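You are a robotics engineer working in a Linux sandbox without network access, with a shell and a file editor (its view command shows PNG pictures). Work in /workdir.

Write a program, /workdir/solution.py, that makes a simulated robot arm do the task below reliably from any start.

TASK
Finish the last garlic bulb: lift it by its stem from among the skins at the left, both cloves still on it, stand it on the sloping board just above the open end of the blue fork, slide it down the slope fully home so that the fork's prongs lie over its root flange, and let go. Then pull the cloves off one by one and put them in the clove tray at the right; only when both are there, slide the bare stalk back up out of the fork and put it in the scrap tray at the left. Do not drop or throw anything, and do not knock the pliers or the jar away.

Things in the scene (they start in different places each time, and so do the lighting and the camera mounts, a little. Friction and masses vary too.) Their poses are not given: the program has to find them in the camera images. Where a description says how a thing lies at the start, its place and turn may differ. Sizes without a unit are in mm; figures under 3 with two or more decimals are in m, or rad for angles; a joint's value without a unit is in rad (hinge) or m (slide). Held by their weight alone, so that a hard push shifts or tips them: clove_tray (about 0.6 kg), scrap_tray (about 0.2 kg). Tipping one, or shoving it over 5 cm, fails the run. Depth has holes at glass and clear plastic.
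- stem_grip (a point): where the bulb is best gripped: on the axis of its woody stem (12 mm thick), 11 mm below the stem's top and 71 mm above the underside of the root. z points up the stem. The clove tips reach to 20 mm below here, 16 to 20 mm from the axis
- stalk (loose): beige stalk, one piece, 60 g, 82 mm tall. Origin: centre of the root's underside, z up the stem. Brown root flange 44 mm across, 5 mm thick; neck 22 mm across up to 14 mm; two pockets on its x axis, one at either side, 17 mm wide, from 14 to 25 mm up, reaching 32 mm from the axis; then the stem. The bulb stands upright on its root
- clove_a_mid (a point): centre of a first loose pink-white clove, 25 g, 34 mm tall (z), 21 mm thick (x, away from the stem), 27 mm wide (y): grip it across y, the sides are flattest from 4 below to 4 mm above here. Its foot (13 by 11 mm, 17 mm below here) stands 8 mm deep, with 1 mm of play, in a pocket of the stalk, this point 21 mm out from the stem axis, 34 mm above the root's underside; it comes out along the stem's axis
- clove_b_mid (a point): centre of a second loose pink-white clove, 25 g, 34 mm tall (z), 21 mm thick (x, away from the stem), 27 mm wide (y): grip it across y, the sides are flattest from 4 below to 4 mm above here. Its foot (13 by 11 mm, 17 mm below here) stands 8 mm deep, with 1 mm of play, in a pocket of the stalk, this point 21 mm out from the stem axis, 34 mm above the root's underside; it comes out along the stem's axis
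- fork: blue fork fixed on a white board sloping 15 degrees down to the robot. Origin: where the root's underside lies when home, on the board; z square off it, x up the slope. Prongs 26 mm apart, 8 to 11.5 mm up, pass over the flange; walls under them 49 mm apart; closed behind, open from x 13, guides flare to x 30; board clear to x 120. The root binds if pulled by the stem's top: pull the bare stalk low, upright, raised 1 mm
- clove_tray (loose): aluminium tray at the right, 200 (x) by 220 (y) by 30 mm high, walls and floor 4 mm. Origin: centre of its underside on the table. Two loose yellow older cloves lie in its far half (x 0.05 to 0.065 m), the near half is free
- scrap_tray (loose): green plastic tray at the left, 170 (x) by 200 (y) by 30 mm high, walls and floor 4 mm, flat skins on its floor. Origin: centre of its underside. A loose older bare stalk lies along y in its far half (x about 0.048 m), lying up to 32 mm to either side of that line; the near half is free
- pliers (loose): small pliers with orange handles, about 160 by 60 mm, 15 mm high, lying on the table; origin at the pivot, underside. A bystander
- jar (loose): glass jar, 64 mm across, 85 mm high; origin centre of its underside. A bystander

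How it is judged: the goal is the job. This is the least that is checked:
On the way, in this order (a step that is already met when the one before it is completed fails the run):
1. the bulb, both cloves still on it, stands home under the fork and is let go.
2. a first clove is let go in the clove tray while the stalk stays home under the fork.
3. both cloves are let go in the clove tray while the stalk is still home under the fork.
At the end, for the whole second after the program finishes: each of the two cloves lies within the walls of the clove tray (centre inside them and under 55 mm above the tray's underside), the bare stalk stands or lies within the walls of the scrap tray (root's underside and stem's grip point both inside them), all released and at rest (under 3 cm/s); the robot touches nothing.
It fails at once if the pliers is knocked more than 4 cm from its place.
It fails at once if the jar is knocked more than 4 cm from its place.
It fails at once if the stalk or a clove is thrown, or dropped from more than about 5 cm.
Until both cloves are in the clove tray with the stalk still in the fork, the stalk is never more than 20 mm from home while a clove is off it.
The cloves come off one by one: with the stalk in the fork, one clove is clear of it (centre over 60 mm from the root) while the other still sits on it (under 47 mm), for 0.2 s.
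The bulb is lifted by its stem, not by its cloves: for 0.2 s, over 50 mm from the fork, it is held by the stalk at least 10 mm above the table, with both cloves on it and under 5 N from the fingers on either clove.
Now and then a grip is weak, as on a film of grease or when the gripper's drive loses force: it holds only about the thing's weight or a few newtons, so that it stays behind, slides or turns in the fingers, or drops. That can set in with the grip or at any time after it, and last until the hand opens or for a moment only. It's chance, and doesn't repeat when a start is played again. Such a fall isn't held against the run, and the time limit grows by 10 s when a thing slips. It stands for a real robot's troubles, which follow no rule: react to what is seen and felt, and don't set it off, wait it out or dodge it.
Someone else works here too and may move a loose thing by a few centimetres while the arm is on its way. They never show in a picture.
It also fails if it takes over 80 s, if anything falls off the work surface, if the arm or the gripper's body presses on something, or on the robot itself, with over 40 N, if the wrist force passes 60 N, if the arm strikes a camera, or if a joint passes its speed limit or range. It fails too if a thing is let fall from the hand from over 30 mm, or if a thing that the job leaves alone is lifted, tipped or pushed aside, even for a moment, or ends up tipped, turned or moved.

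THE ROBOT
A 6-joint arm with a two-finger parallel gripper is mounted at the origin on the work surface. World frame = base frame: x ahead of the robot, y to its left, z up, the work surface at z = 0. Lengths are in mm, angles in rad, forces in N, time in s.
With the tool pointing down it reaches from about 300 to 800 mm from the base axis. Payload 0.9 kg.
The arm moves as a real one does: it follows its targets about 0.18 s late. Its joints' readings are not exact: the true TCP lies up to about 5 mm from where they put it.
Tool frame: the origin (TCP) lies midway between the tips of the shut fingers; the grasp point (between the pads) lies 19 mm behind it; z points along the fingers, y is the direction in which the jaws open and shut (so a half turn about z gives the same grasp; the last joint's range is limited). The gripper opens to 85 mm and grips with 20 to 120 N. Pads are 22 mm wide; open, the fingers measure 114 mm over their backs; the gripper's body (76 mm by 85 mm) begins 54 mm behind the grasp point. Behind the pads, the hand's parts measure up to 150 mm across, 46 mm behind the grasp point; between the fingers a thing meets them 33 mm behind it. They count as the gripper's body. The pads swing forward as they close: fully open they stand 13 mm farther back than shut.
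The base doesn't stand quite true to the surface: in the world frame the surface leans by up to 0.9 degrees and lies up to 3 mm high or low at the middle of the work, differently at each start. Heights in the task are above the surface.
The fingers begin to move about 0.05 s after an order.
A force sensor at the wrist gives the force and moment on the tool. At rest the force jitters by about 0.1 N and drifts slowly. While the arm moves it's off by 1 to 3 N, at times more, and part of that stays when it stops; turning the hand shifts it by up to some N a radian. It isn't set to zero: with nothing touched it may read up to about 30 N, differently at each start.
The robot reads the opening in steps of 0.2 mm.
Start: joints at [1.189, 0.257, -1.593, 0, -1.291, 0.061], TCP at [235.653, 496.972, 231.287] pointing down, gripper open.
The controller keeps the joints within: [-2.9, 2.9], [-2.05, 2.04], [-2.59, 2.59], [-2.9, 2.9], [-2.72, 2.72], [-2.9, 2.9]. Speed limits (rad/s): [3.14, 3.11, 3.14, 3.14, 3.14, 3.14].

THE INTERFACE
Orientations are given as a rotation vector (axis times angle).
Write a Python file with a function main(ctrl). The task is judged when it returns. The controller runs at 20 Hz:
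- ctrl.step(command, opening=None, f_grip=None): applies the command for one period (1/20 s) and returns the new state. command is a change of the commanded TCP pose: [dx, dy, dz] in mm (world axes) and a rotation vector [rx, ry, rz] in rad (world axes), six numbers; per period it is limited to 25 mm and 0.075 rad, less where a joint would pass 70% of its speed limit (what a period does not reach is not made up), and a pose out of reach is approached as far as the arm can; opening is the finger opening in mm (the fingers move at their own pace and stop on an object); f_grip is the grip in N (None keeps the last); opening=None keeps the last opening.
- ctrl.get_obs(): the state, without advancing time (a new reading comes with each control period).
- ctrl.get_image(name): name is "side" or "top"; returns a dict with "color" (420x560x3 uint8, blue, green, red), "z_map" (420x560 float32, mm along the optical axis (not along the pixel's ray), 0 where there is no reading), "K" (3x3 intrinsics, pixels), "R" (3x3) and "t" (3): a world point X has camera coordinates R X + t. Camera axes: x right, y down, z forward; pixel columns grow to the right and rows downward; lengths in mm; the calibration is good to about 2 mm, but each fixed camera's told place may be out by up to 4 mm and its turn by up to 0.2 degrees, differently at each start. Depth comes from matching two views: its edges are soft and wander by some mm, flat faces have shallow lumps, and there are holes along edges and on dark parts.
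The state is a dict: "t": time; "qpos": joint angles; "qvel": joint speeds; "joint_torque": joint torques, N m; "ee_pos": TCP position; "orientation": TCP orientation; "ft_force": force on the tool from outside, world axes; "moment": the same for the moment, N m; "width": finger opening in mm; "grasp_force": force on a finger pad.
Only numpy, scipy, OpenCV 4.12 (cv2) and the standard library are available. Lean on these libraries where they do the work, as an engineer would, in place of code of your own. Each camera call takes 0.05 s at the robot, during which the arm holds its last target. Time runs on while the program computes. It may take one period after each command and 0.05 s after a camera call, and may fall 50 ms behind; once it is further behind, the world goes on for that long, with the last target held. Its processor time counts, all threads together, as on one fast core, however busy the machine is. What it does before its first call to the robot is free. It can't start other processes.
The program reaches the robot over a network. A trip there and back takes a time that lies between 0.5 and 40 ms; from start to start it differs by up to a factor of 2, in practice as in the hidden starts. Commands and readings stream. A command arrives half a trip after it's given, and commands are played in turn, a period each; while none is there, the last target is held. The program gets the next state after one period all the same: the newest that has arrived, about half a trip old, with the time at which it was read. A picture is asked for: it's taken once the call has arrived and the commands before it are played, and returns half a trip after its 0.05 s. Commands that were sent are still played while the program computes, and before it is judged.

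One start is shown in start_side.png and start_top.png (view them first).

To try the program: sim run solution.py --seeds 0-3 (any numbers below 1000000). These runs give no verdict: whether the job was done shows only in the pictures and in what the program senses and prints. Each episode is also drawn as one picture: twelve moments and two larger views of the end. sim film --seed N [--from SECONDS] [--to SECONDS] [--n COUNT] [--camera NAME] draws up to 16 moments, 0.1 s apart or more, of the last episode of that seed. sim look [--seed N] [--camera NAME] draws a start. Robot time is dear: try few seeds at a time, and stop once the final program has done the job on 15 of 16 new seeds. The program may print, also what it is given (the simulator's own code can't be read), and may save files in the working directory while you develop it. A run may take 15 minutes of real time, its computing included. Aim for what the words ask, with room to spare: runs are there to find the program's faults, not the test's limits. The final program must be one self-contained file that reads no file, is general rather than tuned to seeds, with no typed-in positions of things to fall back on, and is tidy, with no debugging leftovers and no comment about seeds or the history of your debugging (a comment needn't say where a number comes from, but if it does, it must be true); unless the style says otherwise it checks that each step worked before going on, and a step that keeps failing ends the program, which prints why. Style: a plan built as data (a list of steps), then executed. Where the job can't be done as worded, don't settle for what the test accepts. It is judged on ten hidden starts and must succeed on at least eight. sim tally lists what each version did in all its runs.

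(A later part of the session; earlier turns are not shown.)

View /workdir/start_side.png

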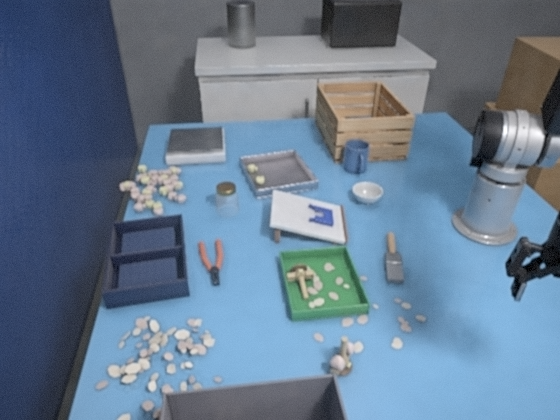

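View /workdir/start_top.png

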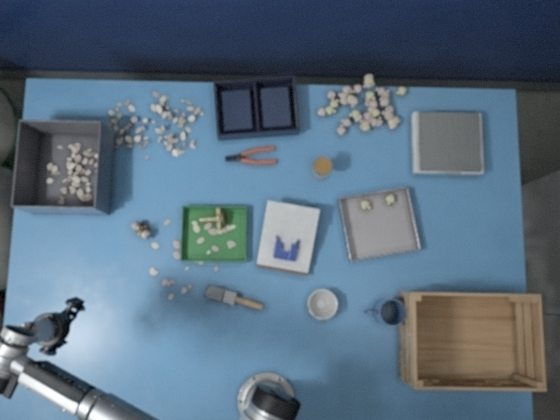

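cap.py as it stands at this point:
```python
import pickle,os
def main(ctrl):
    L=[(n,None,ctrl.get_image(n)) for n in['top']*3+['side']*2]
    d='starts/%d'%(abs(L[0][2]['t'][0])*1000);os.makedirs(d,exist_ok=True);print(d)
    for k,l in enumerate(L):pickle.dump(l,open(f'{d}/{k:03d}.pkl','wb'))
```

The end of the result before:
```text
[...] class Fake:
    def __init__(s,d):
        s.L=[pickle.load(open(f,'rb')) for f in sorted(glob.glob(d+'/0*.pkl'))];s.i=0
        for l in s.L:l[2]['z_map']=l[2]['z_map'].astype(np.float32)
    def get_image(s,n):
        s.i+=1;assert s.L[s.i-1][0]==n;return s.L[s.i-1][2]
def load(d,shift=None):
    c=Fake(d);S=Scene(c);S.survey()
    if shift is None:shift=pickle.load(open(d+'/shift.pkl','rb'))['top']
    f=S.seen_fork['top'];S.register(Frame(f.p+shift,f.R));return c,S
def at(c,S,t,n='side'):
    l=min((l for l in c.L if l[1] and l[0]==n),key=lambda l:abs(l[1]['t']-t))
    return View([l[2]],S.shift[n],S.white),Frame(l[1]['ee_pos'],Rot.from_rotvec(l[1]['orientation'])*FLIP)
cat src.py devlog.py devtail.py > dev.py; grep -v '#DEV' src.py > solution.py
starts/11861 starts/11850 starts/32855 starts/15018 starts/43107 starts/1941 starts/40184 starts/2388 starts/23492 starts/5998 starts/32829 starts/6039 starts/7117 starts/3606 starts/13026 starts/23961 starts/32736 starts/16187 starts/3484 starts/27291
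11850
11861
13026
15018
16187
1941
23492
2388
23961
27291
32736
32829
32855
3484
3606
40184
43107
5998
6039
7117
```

```bash
cd /workdir && sed -n 315,600p src.py
```

```bash
cd /workdir && sed -n 600,790p src.py; sim run cap.py --seeds 100-115 2>&1 | tail -60
```

```text
            expected = (cover * np.minimum(light, BRIGHTEST)) @ CHROMA + (1 - total) * light * behind
            yield (seen - cv2.GaussianBlur(expected, (0, 0), 1.8)) / light.mean(), total[..., 0] > .4

    def residual(self, pose):
        return np.concatenate([error.ravel() for error, _ in self.errors(pose)]) / .025

    def cost(self, pose):
        return np.log1p(self.residual(pose) ** 2).sum()

    def fit(self, free):
        """Refine the best guess along the free axes; also give the colour error left inside the outline."""
        guess = min(self.guesses, key=self.cost)

        def moved(x):
            return guess.moved(**dict(zip(free, x)))

        steps = [1 if name in ("x", "y", "z") else .05 for name in free]
        pose = moved(solve(lambda x: self.residual(moved(x)), steps, loss="cauchy"))
        return pose, max(np.sqrt(np.mean(error[inside] ** 2)) if inside.any() else 1
                         for error, inside in self.errors(pose))


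class Scene:
    """What is known of the table and the things on it, and the cameras that tell it."""

    def __init__(self, ctrl):
        self.ctrl = ctrl
        self.shift = {"top": 0, "side": 0}
        self.white = 1
        self.table = self.fork = self.first_shots = self.first = None
        self.seen_fork, self.backdrops, self.trays = {}, {}, {}

    def shots(self, camera, count):
        return [self.ctrl.get_image(camera) for _ in range(count)]

    def view(self, camera, count=1):
        return View(self.shots(camera, count), self.shift[camera], self.white)

    def survey(self):
        """Find the table and the fork as well as the uncorrected cameras can."""
        self.first_shots = {"top": self.shots("top", 3), "side": self.shots("side", 2)}
        top = View(self.first_shots["top"])
        self.table = find_table(top)
        fork, board_colour = find_fork(top, self.table)
        self.white = board_colour / 180
        views = {camera: View(shots, 0, self.white) for camera, shots in self.first_shots.items()}
        drop = self.table.local(fork.p)[2] - find_table(views["side"]).local(fork.p)[2]
        self.seen_fork = {"top": fork, "side": fit_fork(views["side"], Frame(fork.p + drop * Z, fork.R), self.table)}
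        self.backdrops = {camera: backdrop(view, self.table, self.seen_fork[camera])
                          for camera, view in views.items()}
        self.fork = Frame((fork.p + self.seen_fork["side"].p) / 2, fork.R)
        log("fork", fork.p, np.degrees(self.table.yaw_of(fork)), self.table.local(fork.p)[2], fork.local(self.seen_fork["side"].p), np.degrees(self.table.yaw_of(self.seen_fork["side"])))  #DEV

    def register(self, fork):
        """Shift both cameras so that they see the fork where it was felt."""
        shift = {camera: fork.p - seen.p for camera, seen in self.seen_fork.items()}
        log("calib", *shift.values(), self.fork.local(fork.p))  #DEV
        if np.linalg.norm(fork.p - self.fork.p) > 20:
            raise StepFailed("the fork was felt too far from where it was seen")
        self.fork, self.shift = fork, shift
        self.table = Frame(self.table.p + shift["top"], self.table.R)
        self.first = [View(shots, shift[camera], self.white) for camera, shots in self.first_shots.items()]
        for name in TRAY_SIZE:
            self.tray(name, self.first[0])

    def tray(self, name, top=None):
        """Look for a tray."""
        self.trays[name] = find_tray(top or self.view("top"), self.table, name)
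        return self.trays[name]

    def in_tray(self, name, point, margin=0):
        return np.all(np.abs(self.trays[name].local(point)[:2]) < TRAY_SIZE[name] / 2 - TRAY_WALL - margin)

    def in_scrap_tray(self, stalk):
        return all(self.in_tray("scrap tray", stalk([0, 0, z]), 4) for z in (0, 71))

    def on_board(self, point):
        x, y, _ = self.fork.local(point)
        return BOARD[0, 0] < x < BOARD[-1, 0] and BOARD[0, 1] < y < BOARD[-1, 1]

    def ground(self, point):
        """The surface under a point, as a frame there."""
        if self.on_board(point):
            return self.fork.moved(*self.fork.local(point)[:2])
        floor = TRAY_WALL * any(self.in_tray(name, point) for name in self.trays)
        return self.table.moved(*self.table.local(point)[:2], floor)

    def in_fork(self, pose):
        """Whether a root standing here is in the fork, or in line with it just above its open end."""
        x, y, _ = self.fork.local(pose.p)
        return -10 < x < 70 and abs(y) < 14

    def visible(self, parts, pose):
        """A model without its root if the prongs hide that."""
        return parts[len(ROOT):] if self.in_fork(pose) and self.fork.local(pose.p)[0] < 25 else parts

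    def match_from_side(self, parts, guesses, free, side=None):
        return Matcher(parts, [side or self.view("side")], [self.backdrops["side"]], guesses).fit(free)

    def match_from_both(self, parts, views, guesses, free):
        return Matcher(parts, views, [self.backdrops["top"], self.backdrops["side"]], guesses).fit(free)

    def find_bulb(self, views):
        """Try the upright bulb's model on each raised beige spot within reach, at the left or on the board."""
        top, side = views
        red, yellow = cv2.split(top.chroma())
        height, side_height = top.heights(self.table), side.heights(self.table)
        found = []
        for spot in patches((yellow > .022) & (red > 0) & (height > 20) & (height < 150), 5, 200):
            centre = top.points(spot).mean(0)
            if self.fork.local(centre)[1] < BOARD[0, 1] or not 280 < np.linalg.norm(centre[:2]) < 820:
                continue
            guess = top.under(spot, self.ground(centre), 25)
            stem = side_height[side.window([guess([0, 0, 68])], 6)]
            if np.sum(stem > self.table.local(guess.p)[2] + 48) >= 5:
                turns = [guess.moved(yaw=yaw) for yaw in np.arange(6) * np.pi / 6]
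                free = ("x", "y", "yaw") if self.on_board(centre) else ("x", "y", "z", "yaw")
                found.append(self.match_from_both(self.visible(BULB, guess), views, turns, free))
                log("cand", found[-1][0].p, guess.local(found[-1][0].p), np.degrees(self.table.yaw_of(found[-1][0])), found[-1][1])  #DEV
        pose, misfit = min(found, key=lambda pair: pair[1], default=(None, 1))
        if misfit > MAX_MISFIT:
            raise StepFailed("no upright bulb is to be seen")
        return pose.facing(self.fork)

    def stalk_in_fork(self, side, lateral):
        """The pose of the stalk if it stands in the fork, else None, and the sides that bear a clove."""
        guesses = [self.fork.moved(x, lateral) for x in range(0, 57, 8)]
        pose, _ = self.match_from_side(POCKETS + STEM, guesses, ("x",), side)
        heights = side.heights(self.fork)

        def bears_clove(way):
            """Where a clove's upper half would be, depth shows either the clove or the board behind it."""
            seen = heights[side.outline(pose((CLOVE[CLOVE[:, 2] > 34] + (2, 0, 0)) * (way, 1, 1)))]
            return np.mean(seen > 28) - np.mean(seen < 18) > -.18

        cloves = [way for way in (1, -1) if bears_clove(way)]
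        parts = self.visible(STALK, pose) + [CLOVES[way < 0] for way in cloves]
        pose, misfit = self.match_from_side(parts, [pose], ("x", "yaw"), side)
        log("stalk", self.fork.local(pose.p), np.degrees(self.fork.yaw_of(pose)), misfit, str(cloves))  #DEV
        return (pose, cloves) if misfit < MAX_BOARD_MISFIT else (None, [])

    def newcomers(self, top, mask, change, smallest, largest):
        """The patches of a mask, within reach, that have risen and changed colour; each with its ground."""
        first = self.first[0]
        gain = np.where((top.depth > 0) & (first.depth > 0), first.depth - top.depth, 0)
        arm = cv2.dilate(np.uint8(top.heights(self.table) > 140), np.ones((19, 19))) > 0
        recoloured = np.linalg.norm(cv2.GaussianBlur(top.chroma() - first.chroma(), (0, 0), 1), axis=2) > change
        mask = mask & recoloured & (cv2.GaussianBlur(gain, (0, 0), 1.5) > 5) & ~arm
        found = [(patch, top.points(patch)) for patch in patches(mask, smallest, largest)]
        return [(patch, self.ground(points.mean(0))) for patch, points in found
                if len(points) and 300 < np.linalg.norm(points.mean(0)[:2]) < 800 and np.median(points[:, 2]) < 100]

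    def loose_cloves(self, top):
        """A frame under each clove that is off the stalk: a pale low bump, redder than what is around it."""
        red, yellow = cv2.split(cv2.GaussianBlur(top.chroma(), (0, 0), 1))
        redder = cv2.morphologyEx(red, cv2.MORPH_TOPHAT, cv2.getStructuringElement(cv2.MORPH_ELLIPSE, (17, 17)))
        found = []
        for patch, ground in self.newcomers(top, (redder > .005) & (red > -.012) & (yellow < .025), .004, 12, 200):
            height = np.percentile(ground.local(top.points(patch))[:, 2], 85)
            spot = top.under(patch, ground, 15)
            on_stalk = np.linalg.norm(self.fork.local(spot.p)) < 38
            on_rim = self.in_tray("clove tray", spot.p, -12) and not self.in_tray("clove tray", spot.p, 3)
            near = ndimage.binary_dilation(patch, iterations=2)
            too_colourful = yellow[near].max() > .04 or red[near].max() > .05
            on_stalk or log("pink", patch.sum(), spot.p, height, on_rim, too_colourful)  #DEV
            if 11 < height < 45 and not (on_stalk or on_rim or too_colourful):
                found.append(spot)
        return found

    def sort_cloves(self, top):
        """How many loose cloves lie in their tray, and the frames under those that do not."""
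        cloves = self.loose_cloves(top)
        strays = [clove for clove in cloves if not self.in_tray("clove tray", clove.p)]
        return len(cloves) - len(strays), strays

    def find_stalk(self, views):
        """The bare stalk's pose, wherever it has come to stand or lie."""
        top, _ = views
        scrap = self.tray("scrap tray", top)
        found = []
        red, yellow = cv2.split(top.chroma())
        for patch, ground in self.newcomers(top, (red > -.01) & (yellow > .022), .025, 20, 400):
            if self.in_tray("scrap tray", ground.p) and scrap.local(ground.p)[0] > 20:
                continue  # the older stalk's half
            if self.fork.local(ground.p)[1] < 2 * BOARD[0, 1]:
                continue  # too far to the right to have fallen there
            spot = top.under(patch, ground, 20)
            turns = [spot.moved(yaw=yaw) for yaw in np.arange(16) * np.pi / 8]
            lying = [turn.moved(x=-back, z=22, pitch=np.radians(101)).moved(yaw=np.pi / 2)
                     for turn in turns for back in (14, 24)]
            found.append(self.match_from_both(STALK, views, turns[:8], ("x", "y", "yaw")))
            found.append(self.match_from_both(STALK, views, lying, ("x", "y", "z", "yaw", "pitch")))
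            log("beige", patch.sum(), spot.p, found[-2][1], found[-1][1], found[-1][0].up)  #DEV
        pose, misfit = min(found, key=lambda pair: pair[1], default=(None, 1))
        if misfit > MAX_MISFIT:
            raise StepFailed("the stalk is not to be seen")
        return pose

    def clearest_grip(self, top, spot):
        """Turn a grip over a fallen clove so that the hand meets least of what is around; lean it off the stem."""
        around = top.points(top.outline(spot(box((-90, 90), (-90, 90), (0, 60)))))
        around = np.vstack([around, self.fork(np.linspace((0, 0, 20), (0, 0, 90), 200))])

        def crowding(grip):
            x, y, z = grip.local(around).T
            x, y = np.abs(x), np.abs(y)
            fingers = (x < 15) & (y > 19) & (y < 46) & (z > 2)
            return np.sum(fingers | (x < 24) & (y < 75) & (z > 40))

        grip = min((spot.moved(yaw=yaw) for yaw in np.radians([0, 30, -30, 60, -60, 90])), key=crowding)
        away = spot.p - self.fork.p
        if np.linalg.norm(away) > 65:
            return grip
        axis = np.cross(spot.up, away)
        return Frame(grip.p + 2 * spot.up, Rot.from_rotvec(.2 * axis / np.linalg.norm(axis)) * grip.R)


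# ---------------------------------------------------------------- motion

PERIOD = .05
FLIP = Rot.from_euler("x", np.pi)


class Arm:
    """Moves the hand. A hand pose has its origin at the TCP, z back up the fingers and y across the jaws."""

    def __init__(self, ctrl):
        self.ctrl = ctrl
        self.state = ctrl.get_obs()
        self.target = self.pose
        self.zero = self.state["ft_force"]
        self.opening, self.grip = 85, 20
        self.held_width = None

    @property
    def pose(self):
        return Frame(self.state["ee_pos"], Rot.from_rotvec(self.state["orientation"]) * FLIP)

    @property
    def force(self):
        return self.state["ft_force"] - self.zero

    @property
    def grip_is_weak(self):
        return self.state["grasp_force"] < .55 * self.grip

    def step(self, target=None):
        target = target or self.target
        change = np.r_[target.p - self.target.p, (target.R * self.target.R.inv()).as_rotvec()]
        self.state, self.target = self.ctrl.step(change, self.opening, self.grip), target
        if self.held_width and self.grip_is_weak: WEAK(self)  #DEV
        if self.held_width and self.state["width"] < .55 * self.held_width:
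            self.held_width = None
            raise StepFailed("it slipped out of the fingers")

    def settle(self):
        """Wait for the hand to stand still, and take the wrist force there as zero."""
        for count in range(14):
            before = self.state
            self.step()
            if count >= 2 and np.linalg.norm(self.state["ee_pos"] - before["ee_pos"]) < .25:
                break
        self.zero = (self.state["ft_force"] + before["ft_force"]) / 2

    def move(self, *goals, speed=440, limit=None, wary=0, settle=True):
        """Go through the goals with rounded corners.

        Fail if the wrist force passes `limit`, or if the grip weakens within the distance `wary` of the start.
        """
        start = last = self.target
        legs, end = [], 0
        for goal in goals:
            shift, turn = goal.p - last.p, (goal.R * last.R.inv()).as_rotvec()
            length, angle = np.linalg.norm(shift), np.linalg.norm(turn)
            twist = abs(turn[2] - np.arctan2(goal.p[1], goal.p[0]) + np.arctan2(last.p[1], last.p[0]))  # last joint
            time = max(1.5 * length / speed, 1.5 * angle / 1.3, 1.5 * twist / 1.8,
                       np.sqrt(length / 280), np.sqrt(angle), PERIOD)
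            begin = end - .4 * min(time, legs[-1][1]) if legs else 0
            legs.append((begin, time, shift, turn))
            last, end = goal, begin + time
        for now in np.arange(1, np.ceil(end / PERIOD) + 1) * PERIOD:
            p, R = start.p, start.R
            for begin, time, shift, turn in legs:
                s = np.clip((now - begin) / time, 0, 1)
                s = s * s * (3 - 2 * s)
                p, R = p + s * shift, Rot.from_rotvec(s * turn) * R
```

```text
                p, R = p + s * shift, Rot.from_rotvec(s * turn) * R
            self.step(Frame(p, R))
            if np.linalg.norm(self.pose.p - start.p) < wary and self.grip_is_weak:
                self.step(Frame(self.pose.p, self.target.R))
                raise WeakGrip("the grip has weakened")
            if limit and np.linalg.norm(self.force) > limit:
                self.step(Frame(self.pose.p + 5 * self.force / np.linalg.norm(self.force), self.target.R))
                self.settle()
                raise StepFailed("the hand met something on its way")
        if settle:
            self.settle()
            if np.linalg.norm(self.pose.p - last.p) > 4:  # the controller drops what a period does not reach
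                log("RESYNC", self.pose.p - last.p)  #DEV
                self.target = self.pose
                self.move(last, speed=60, limit=limit, settle=False)
                self.settle()

    def touch(self, way, reach, speed):
        """Advance until the wrist feels a surface and ease off it; return where the TCP was stopped, or None."""
        pushes = [-self.force @ way]
        count = max(1, round(reach / speed / PERIOD))
        for _ in range(count):
            self.step(Frame(self.target.p + way * reach / count, self.target.R))
            pushes.append(-self.force @ way)
            if pushes[-1] - np.median(pushes[-13:-1]) > 3:  # the sensor drifts, so it is the rise that tells
                stops = [self.pose.p]
                for _ in range(4):
                    self.step(Frame(stops[0] - 3 * way, self.target.R))
                    stops.append(self.pose.p)
                0 and log("touch", np.abs(np.array(pushes[:-3] or [0]) - pushes[0]).max(), pushes[-3:])  #DEV
                return max(stops, key=lambda p: p @ way)
        return None

    def lower(self, spot, height):
        """Lower what is held until it meets a spot, which is due with the TCP at a height over it.

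        It may have slid down in the fingers, so all of the way is felt. Return the TCP's height at the end.
        """
        gap = spot.local(self.target.p)[2] - height
        if gap > 8 and self.touch(-spot.up, gap - 6, 32) is not None:
            self.settle()
        stop = self.touch(-spot.up, spot.local(self.target.p)[2] - height + 7, 9)
        log("lowered", stop is not None and spot.local(stop)[2] - height)  #DEV
        return spot.local(self.pose.p if stop is None else stop)[2]

    def slide(self, fork, goal, lateral, height):
        """Go along the slope to x = goal, or until stopped, giving way to the fork; return x and y reached.

        The joints stick by a millimetre or so, so the height and the lateral place are trimmed by feedback.
        """
        command, aside, _ = fork.local(self.target.p) - (0, lateral, 0)
        way = np.sign(goal - command)
        speed, trim = 0, np.zeros(2)
        for count in range(200):
            x, y, z = fork.local(self.pose.p)
            force = fork.R.inv().apply(self.force)
            TRACE.append(np.r_[x, y, z - height, force, command, trim])  #DEV
            if way * (x - goal) > -1 or count > 6 and -way * force[0] > (6 if way < 0 else 12):
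                break
            if count > 6:
                push = force - np.clip(force, -2.5, 2.5)
                lateral += np.clip(.1 * push[1], -.3, .3)
                height += np.clip(.02 * push[2], -.06, .06)
                trim = np.clip(trim + .12 * np.array([lateral + aside - y, height - z]), -2, 2)
            if count > 2:
                speed = min(speed + 5, 12 if x < 8 else 32 if x > 40 or way > 0 else 24)
            command += way * speed * PERIOD
            aside -= np.clip(aside, -.7, .7)
            self.step(Frame(fork([command, lateral + aside + trim[0], height + trim[1]]), self.target.R))
        for _ in range(2):
            self.step(Frame(fork([x, y, z]), self.target.R))
        log("slide", count, x, y, z - height, force)  #DEV
        return x, y

    def fingers(self, opening):
        """Open or close until the fingers stop."""
        self.opening = opening
        for count in range(40):
            before = self.state["width"]
            self.step()
            if count >= 3 and abs(self.state["width"] - before) < .3:
                break

    def grasp(self, widths, grip):
        self.grip = grip
        self.fingers(0)
        width = self.state["width"]
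        log("grasp", width, self.state["grasp_force"], self.force)  #DEV
        if not widths[0] < width < widths[1]:
            raise StepFailed(f"the fingers stopped at {width:.1f} mm")
        self.held_width = width

    def release(self, opening):
        log("release", self.state["width"], self.state["grasp_force"])  #DEV
        self.held_width, self.grip = None, 20
        self.fingers(opening)
        if self.state["width"] < opening - 5:
            raise StepFailed("the fingers do not open")


# ---------------------------------------------------------------- the steps

FEEL_HEIGHT = 7.5                   # with the TCP this high, only the thin ends of the fingers meet the fork
SIDE_TOUCH, SLOT_TOUCH = 39.8, -2   # the TCP's y and x when the shut fingers meet the fork's side and the slot's end
STEM_GRIP, LOW_GRIP = 55, 34        # the TCP's height over the root, for the bulb and for the bare stalk
LYING_GRIP = 5                      # the TCP's height over the surface, for a thing that has fallen
STEM_WIDTHS, CLOVE_WIDTHS, FALLEN_CLOVE_WIDTHS = (7, 16), (21, 31), (16, 38)
ENTRY = 58                          # this far up the slope the root is clear of the guides
HOME_TOLERANCE = 4.5
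RAISE = 1.2                         # the flange has 3 mm of room under the prongs
TRAVEL = 140                        # the TCP's height over the table between stations


class Job:
    def __init__(self, ctrl):
        self.arm, self.scene = Arm(ctrl), Scene(ctrl)
        self.bulb = self.stalk = None   # where they were last seen
        self.hang = None                # how far the root hangs below the TCP
        self.lead = 0                   # how far the TCP is up the slope from the root
        self.last_mishap = np.zeros(3)  # where the hand was when a step last failed
        self.lateral = 0                # the root's y in the fork
        self.bulb_was_sought = self.clove_was_left_in_tray = self.stalk_is_scrapped = False

    def above(self, pose, height=TRAVEL):
        """The same pose, moved straight up to at least the given height over the table."""
        return Frame(pose.p + Z * max(0, height - self.scene.table.local(pose.p)[2]), pose.R)

    def go(self, *goals, **options):
        """Rise to travelling height, cross over, and go down through the goals."""
        self.arm.move(self.above(self.arm.target), self.above(goals[0]), *goals, **options)

    def look_around(self):
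        """Swing the arm away from the place where it was working, and return the views from top and side."""
        x, y, _ = self.arm.target.p
        bearing = -.35 if np.arctan2(y, x) > .3 else 1.
        self.arm.move(self.above(self.arm.target, 150), self.scene.table.moved(yaw=bearing).moved(x=450, z=230))
        return self.scene.view("top", 2), self.scene.view("side", 2)

    def back_off(self):
        """After a failure, free the fingers of anything between them and draw them back."""
        arm = self.arm
        self.last_mishap, arm.grip = arm.pose.p, 20
        if arm.state["width"] > 3:
            arm.fingers(max(44, arm.opening))
        arm.move(arm.target.moved(z=np.clip(TRAVEL - arm.target.p[2], 0, 60)), speed=200)

    def survey(self):
        """Take in the scene while the arm is still out of the way."""
        self.scene.survey()

    def feel_fork(self):
        """Touch the board, the fork's side and the end of its slot with the shut fingers."""
        arm, fork = self.arm, self.scene.fork

        def feel(axis, reach, speed):
            stop = arm.touch(-fork.R.apply(np.eye(3)[axis]), reach, speed)
            if stop is None:
                raise StepFailed("nothing was felt where the fork was seen")
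            return fork.local(stop)[axis]

        arm.opening = 0
        arm.move(self.above(fork.moved(-8, 57, 60)), fork.moved(-8, 57, 11))
        fork = fork.moved(z=feel(2, 26, 8))
        arm.move(fork.moved(-8, 54, FEEL_HEIGHT), settle=False)
        fork = fork.moved(y=feel(1, 30, 18) - SIDE_TOUCH)
        arm.move(fork.moved(-4, 50, 34), fork.moved(11, 0, 34))
        arm.move(fork.moved(11, 0, FEEL_HEIGHT), speed=80, limit=8)
        fork = fork.moved(x=feel(0, 28, 14) - SLOT_TOUCH)
        arm.move(fork.moved(6, 0, 50), settle=False)
        self.scene.register(fork)

    def find_bulb(self):
        """Use the pictures from the start the first time, and new ones after that."""
        scene = self.scene
        views = self.look_around() if self.bulb_was_sought else scene.first
        self.bulb_was_sought = True
        self.bulb = scene.find_bulb(views)

    def grip_stem(self):
        """Look again from above the bulb, then grip it with the jaws square to the line of its cloves."""
        arm, scene = self.arm, self.scene
        arm.opening = 44
        self.go(self.bulb.moved(z=125))
        now, misfit = scene.match_from_side(scene.visible(BULB, self.bulb), [self.bulb], ("x", "y", "yaw"))
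        log("relook", self.bulb.local(now.p), np.degrees(self.bulb.yaw_of(now)), misfit)  #DEV
        if np.linalg.norm(now.p - self.bulb.p) > 5 or misfit > MAX_MISFIT:
            raise StepFailed("the bulb has been moved")
        root = Frame(scene.ground(self.bulb.p).p, self.bulb.R)
        arm.move(root.moved(z=STEM_GRIP), speed=140, limit=10)
        arm.grasp(STEM_WIDTHS, 60)
        self.hang = root.local(arm.pose.p)[2]
  peaks (forces smoothed over 0.04 s; joint_speed as a share of its limit): {'wrist_N': 0.02, 'joint_speed': 0.0}
  printed:
    starts/4139
seed 102: ran (1.65 s)
  peaks (forces smoothed over 0.04 s; joint_speed as a share of its limit): {'wrist_N': 0.03, 'joint_speed': 0.0}
  printed:
    starts/12572
seed 103: ran (1.7 s)
  peaks (forces smoothed over 0.04 s; joint_speed as a share of its limit): {'wrist_N': 0.04, 'joint_speed': 0.0}
  printed:
    starts/6848
seed 104: ran (1.66 s)
  peaks (forces smoothed over 0.04 s; joint_speed as a share of its limit): {'wrist_N': 0.03, 'joint_speed': 0.0}
  printed:
    starts/26694
seed 105: ran (1.68 s)
  peaks (forces smoothed over 0.04 s; joint_speed as a share of its limit): {'wrist_N': 0.07, 'joint_speed': 0.0}
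  printed:
    starts/395
seed 106: ran (1.69 s)
  peaks (forces smoothed over 0.04 s; joint_speed as a share of its limit): {'wrist_N': 0.03, 'joint_speed': 0.0}
  printed:
    starts/6786
seed 107: ran (1.72 s)
  peaks (forces smoothed over 0.04 s; joint_speed as a share of its limit): {'wrist_N': 0.07, 'joint_speed': 0.0}
  printed:
    starts/31573
seed 108: ran (1.66 s)
  peaks (forces smoothed over 0.04 s; joint_speed as a share of its limit): {'wrist_N': 0.07, 'joint_speed': 0.0}
  printed:
    starts/21257
seed 109: ran (1.67 s)
  peaks (forces smoothed over 0.04 s; joint_speed as a share of its limit): {'wrist_N': 0.03, 'joint_speed': 0.0}
  printed:
    starts/45764
seed 110: ran (1.66 s)
  peaks (forces smoothed over 0.04 s; joint_speed as a share of its limit): {'wrist_N': 0.07, 'joint_speed': 0.0}
  printed:
    starts/4406
seed 111: ran (1.69 s)
  peaks (forces smoothed over 0.04 s; joint_speed as a share of its limit): {'wrist_N': 0.02, 'joint_speed': 0.0}
  printed:
    starts/15072
seed 112: ran (1.64 s)
  peaks (forces smoothed over 0.04 s; joint_speed as a share of its limit): {'wrist_N': 0.02, 'joint_speed': 0.0}
  printed:
    starts/18622
seed 113: ran (1.72 s)
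  peaks (forces smoothed over 0.04 s; joint_speed as a share of its limit): {'wrist_N': 0.02, 'joint_speed': 0.0}
  printed:
    starts/8835
seed 114: ran (1.66 s)
  peaks (forces smoothed over 0.04 s; joint_speed as a share of its limit): {'wrist_N': 0.07, 'joint_speed': 0.0}
  printed:
    starts/21801
seed 115: ran (1.66 s)
  peaks (forces smoothed over 0.04 s; joint_speed as a share of its limit): {'wrist_N': 0.06, 'joint_speed': 0.0}
  printed:
    starts/2487
16 run
```

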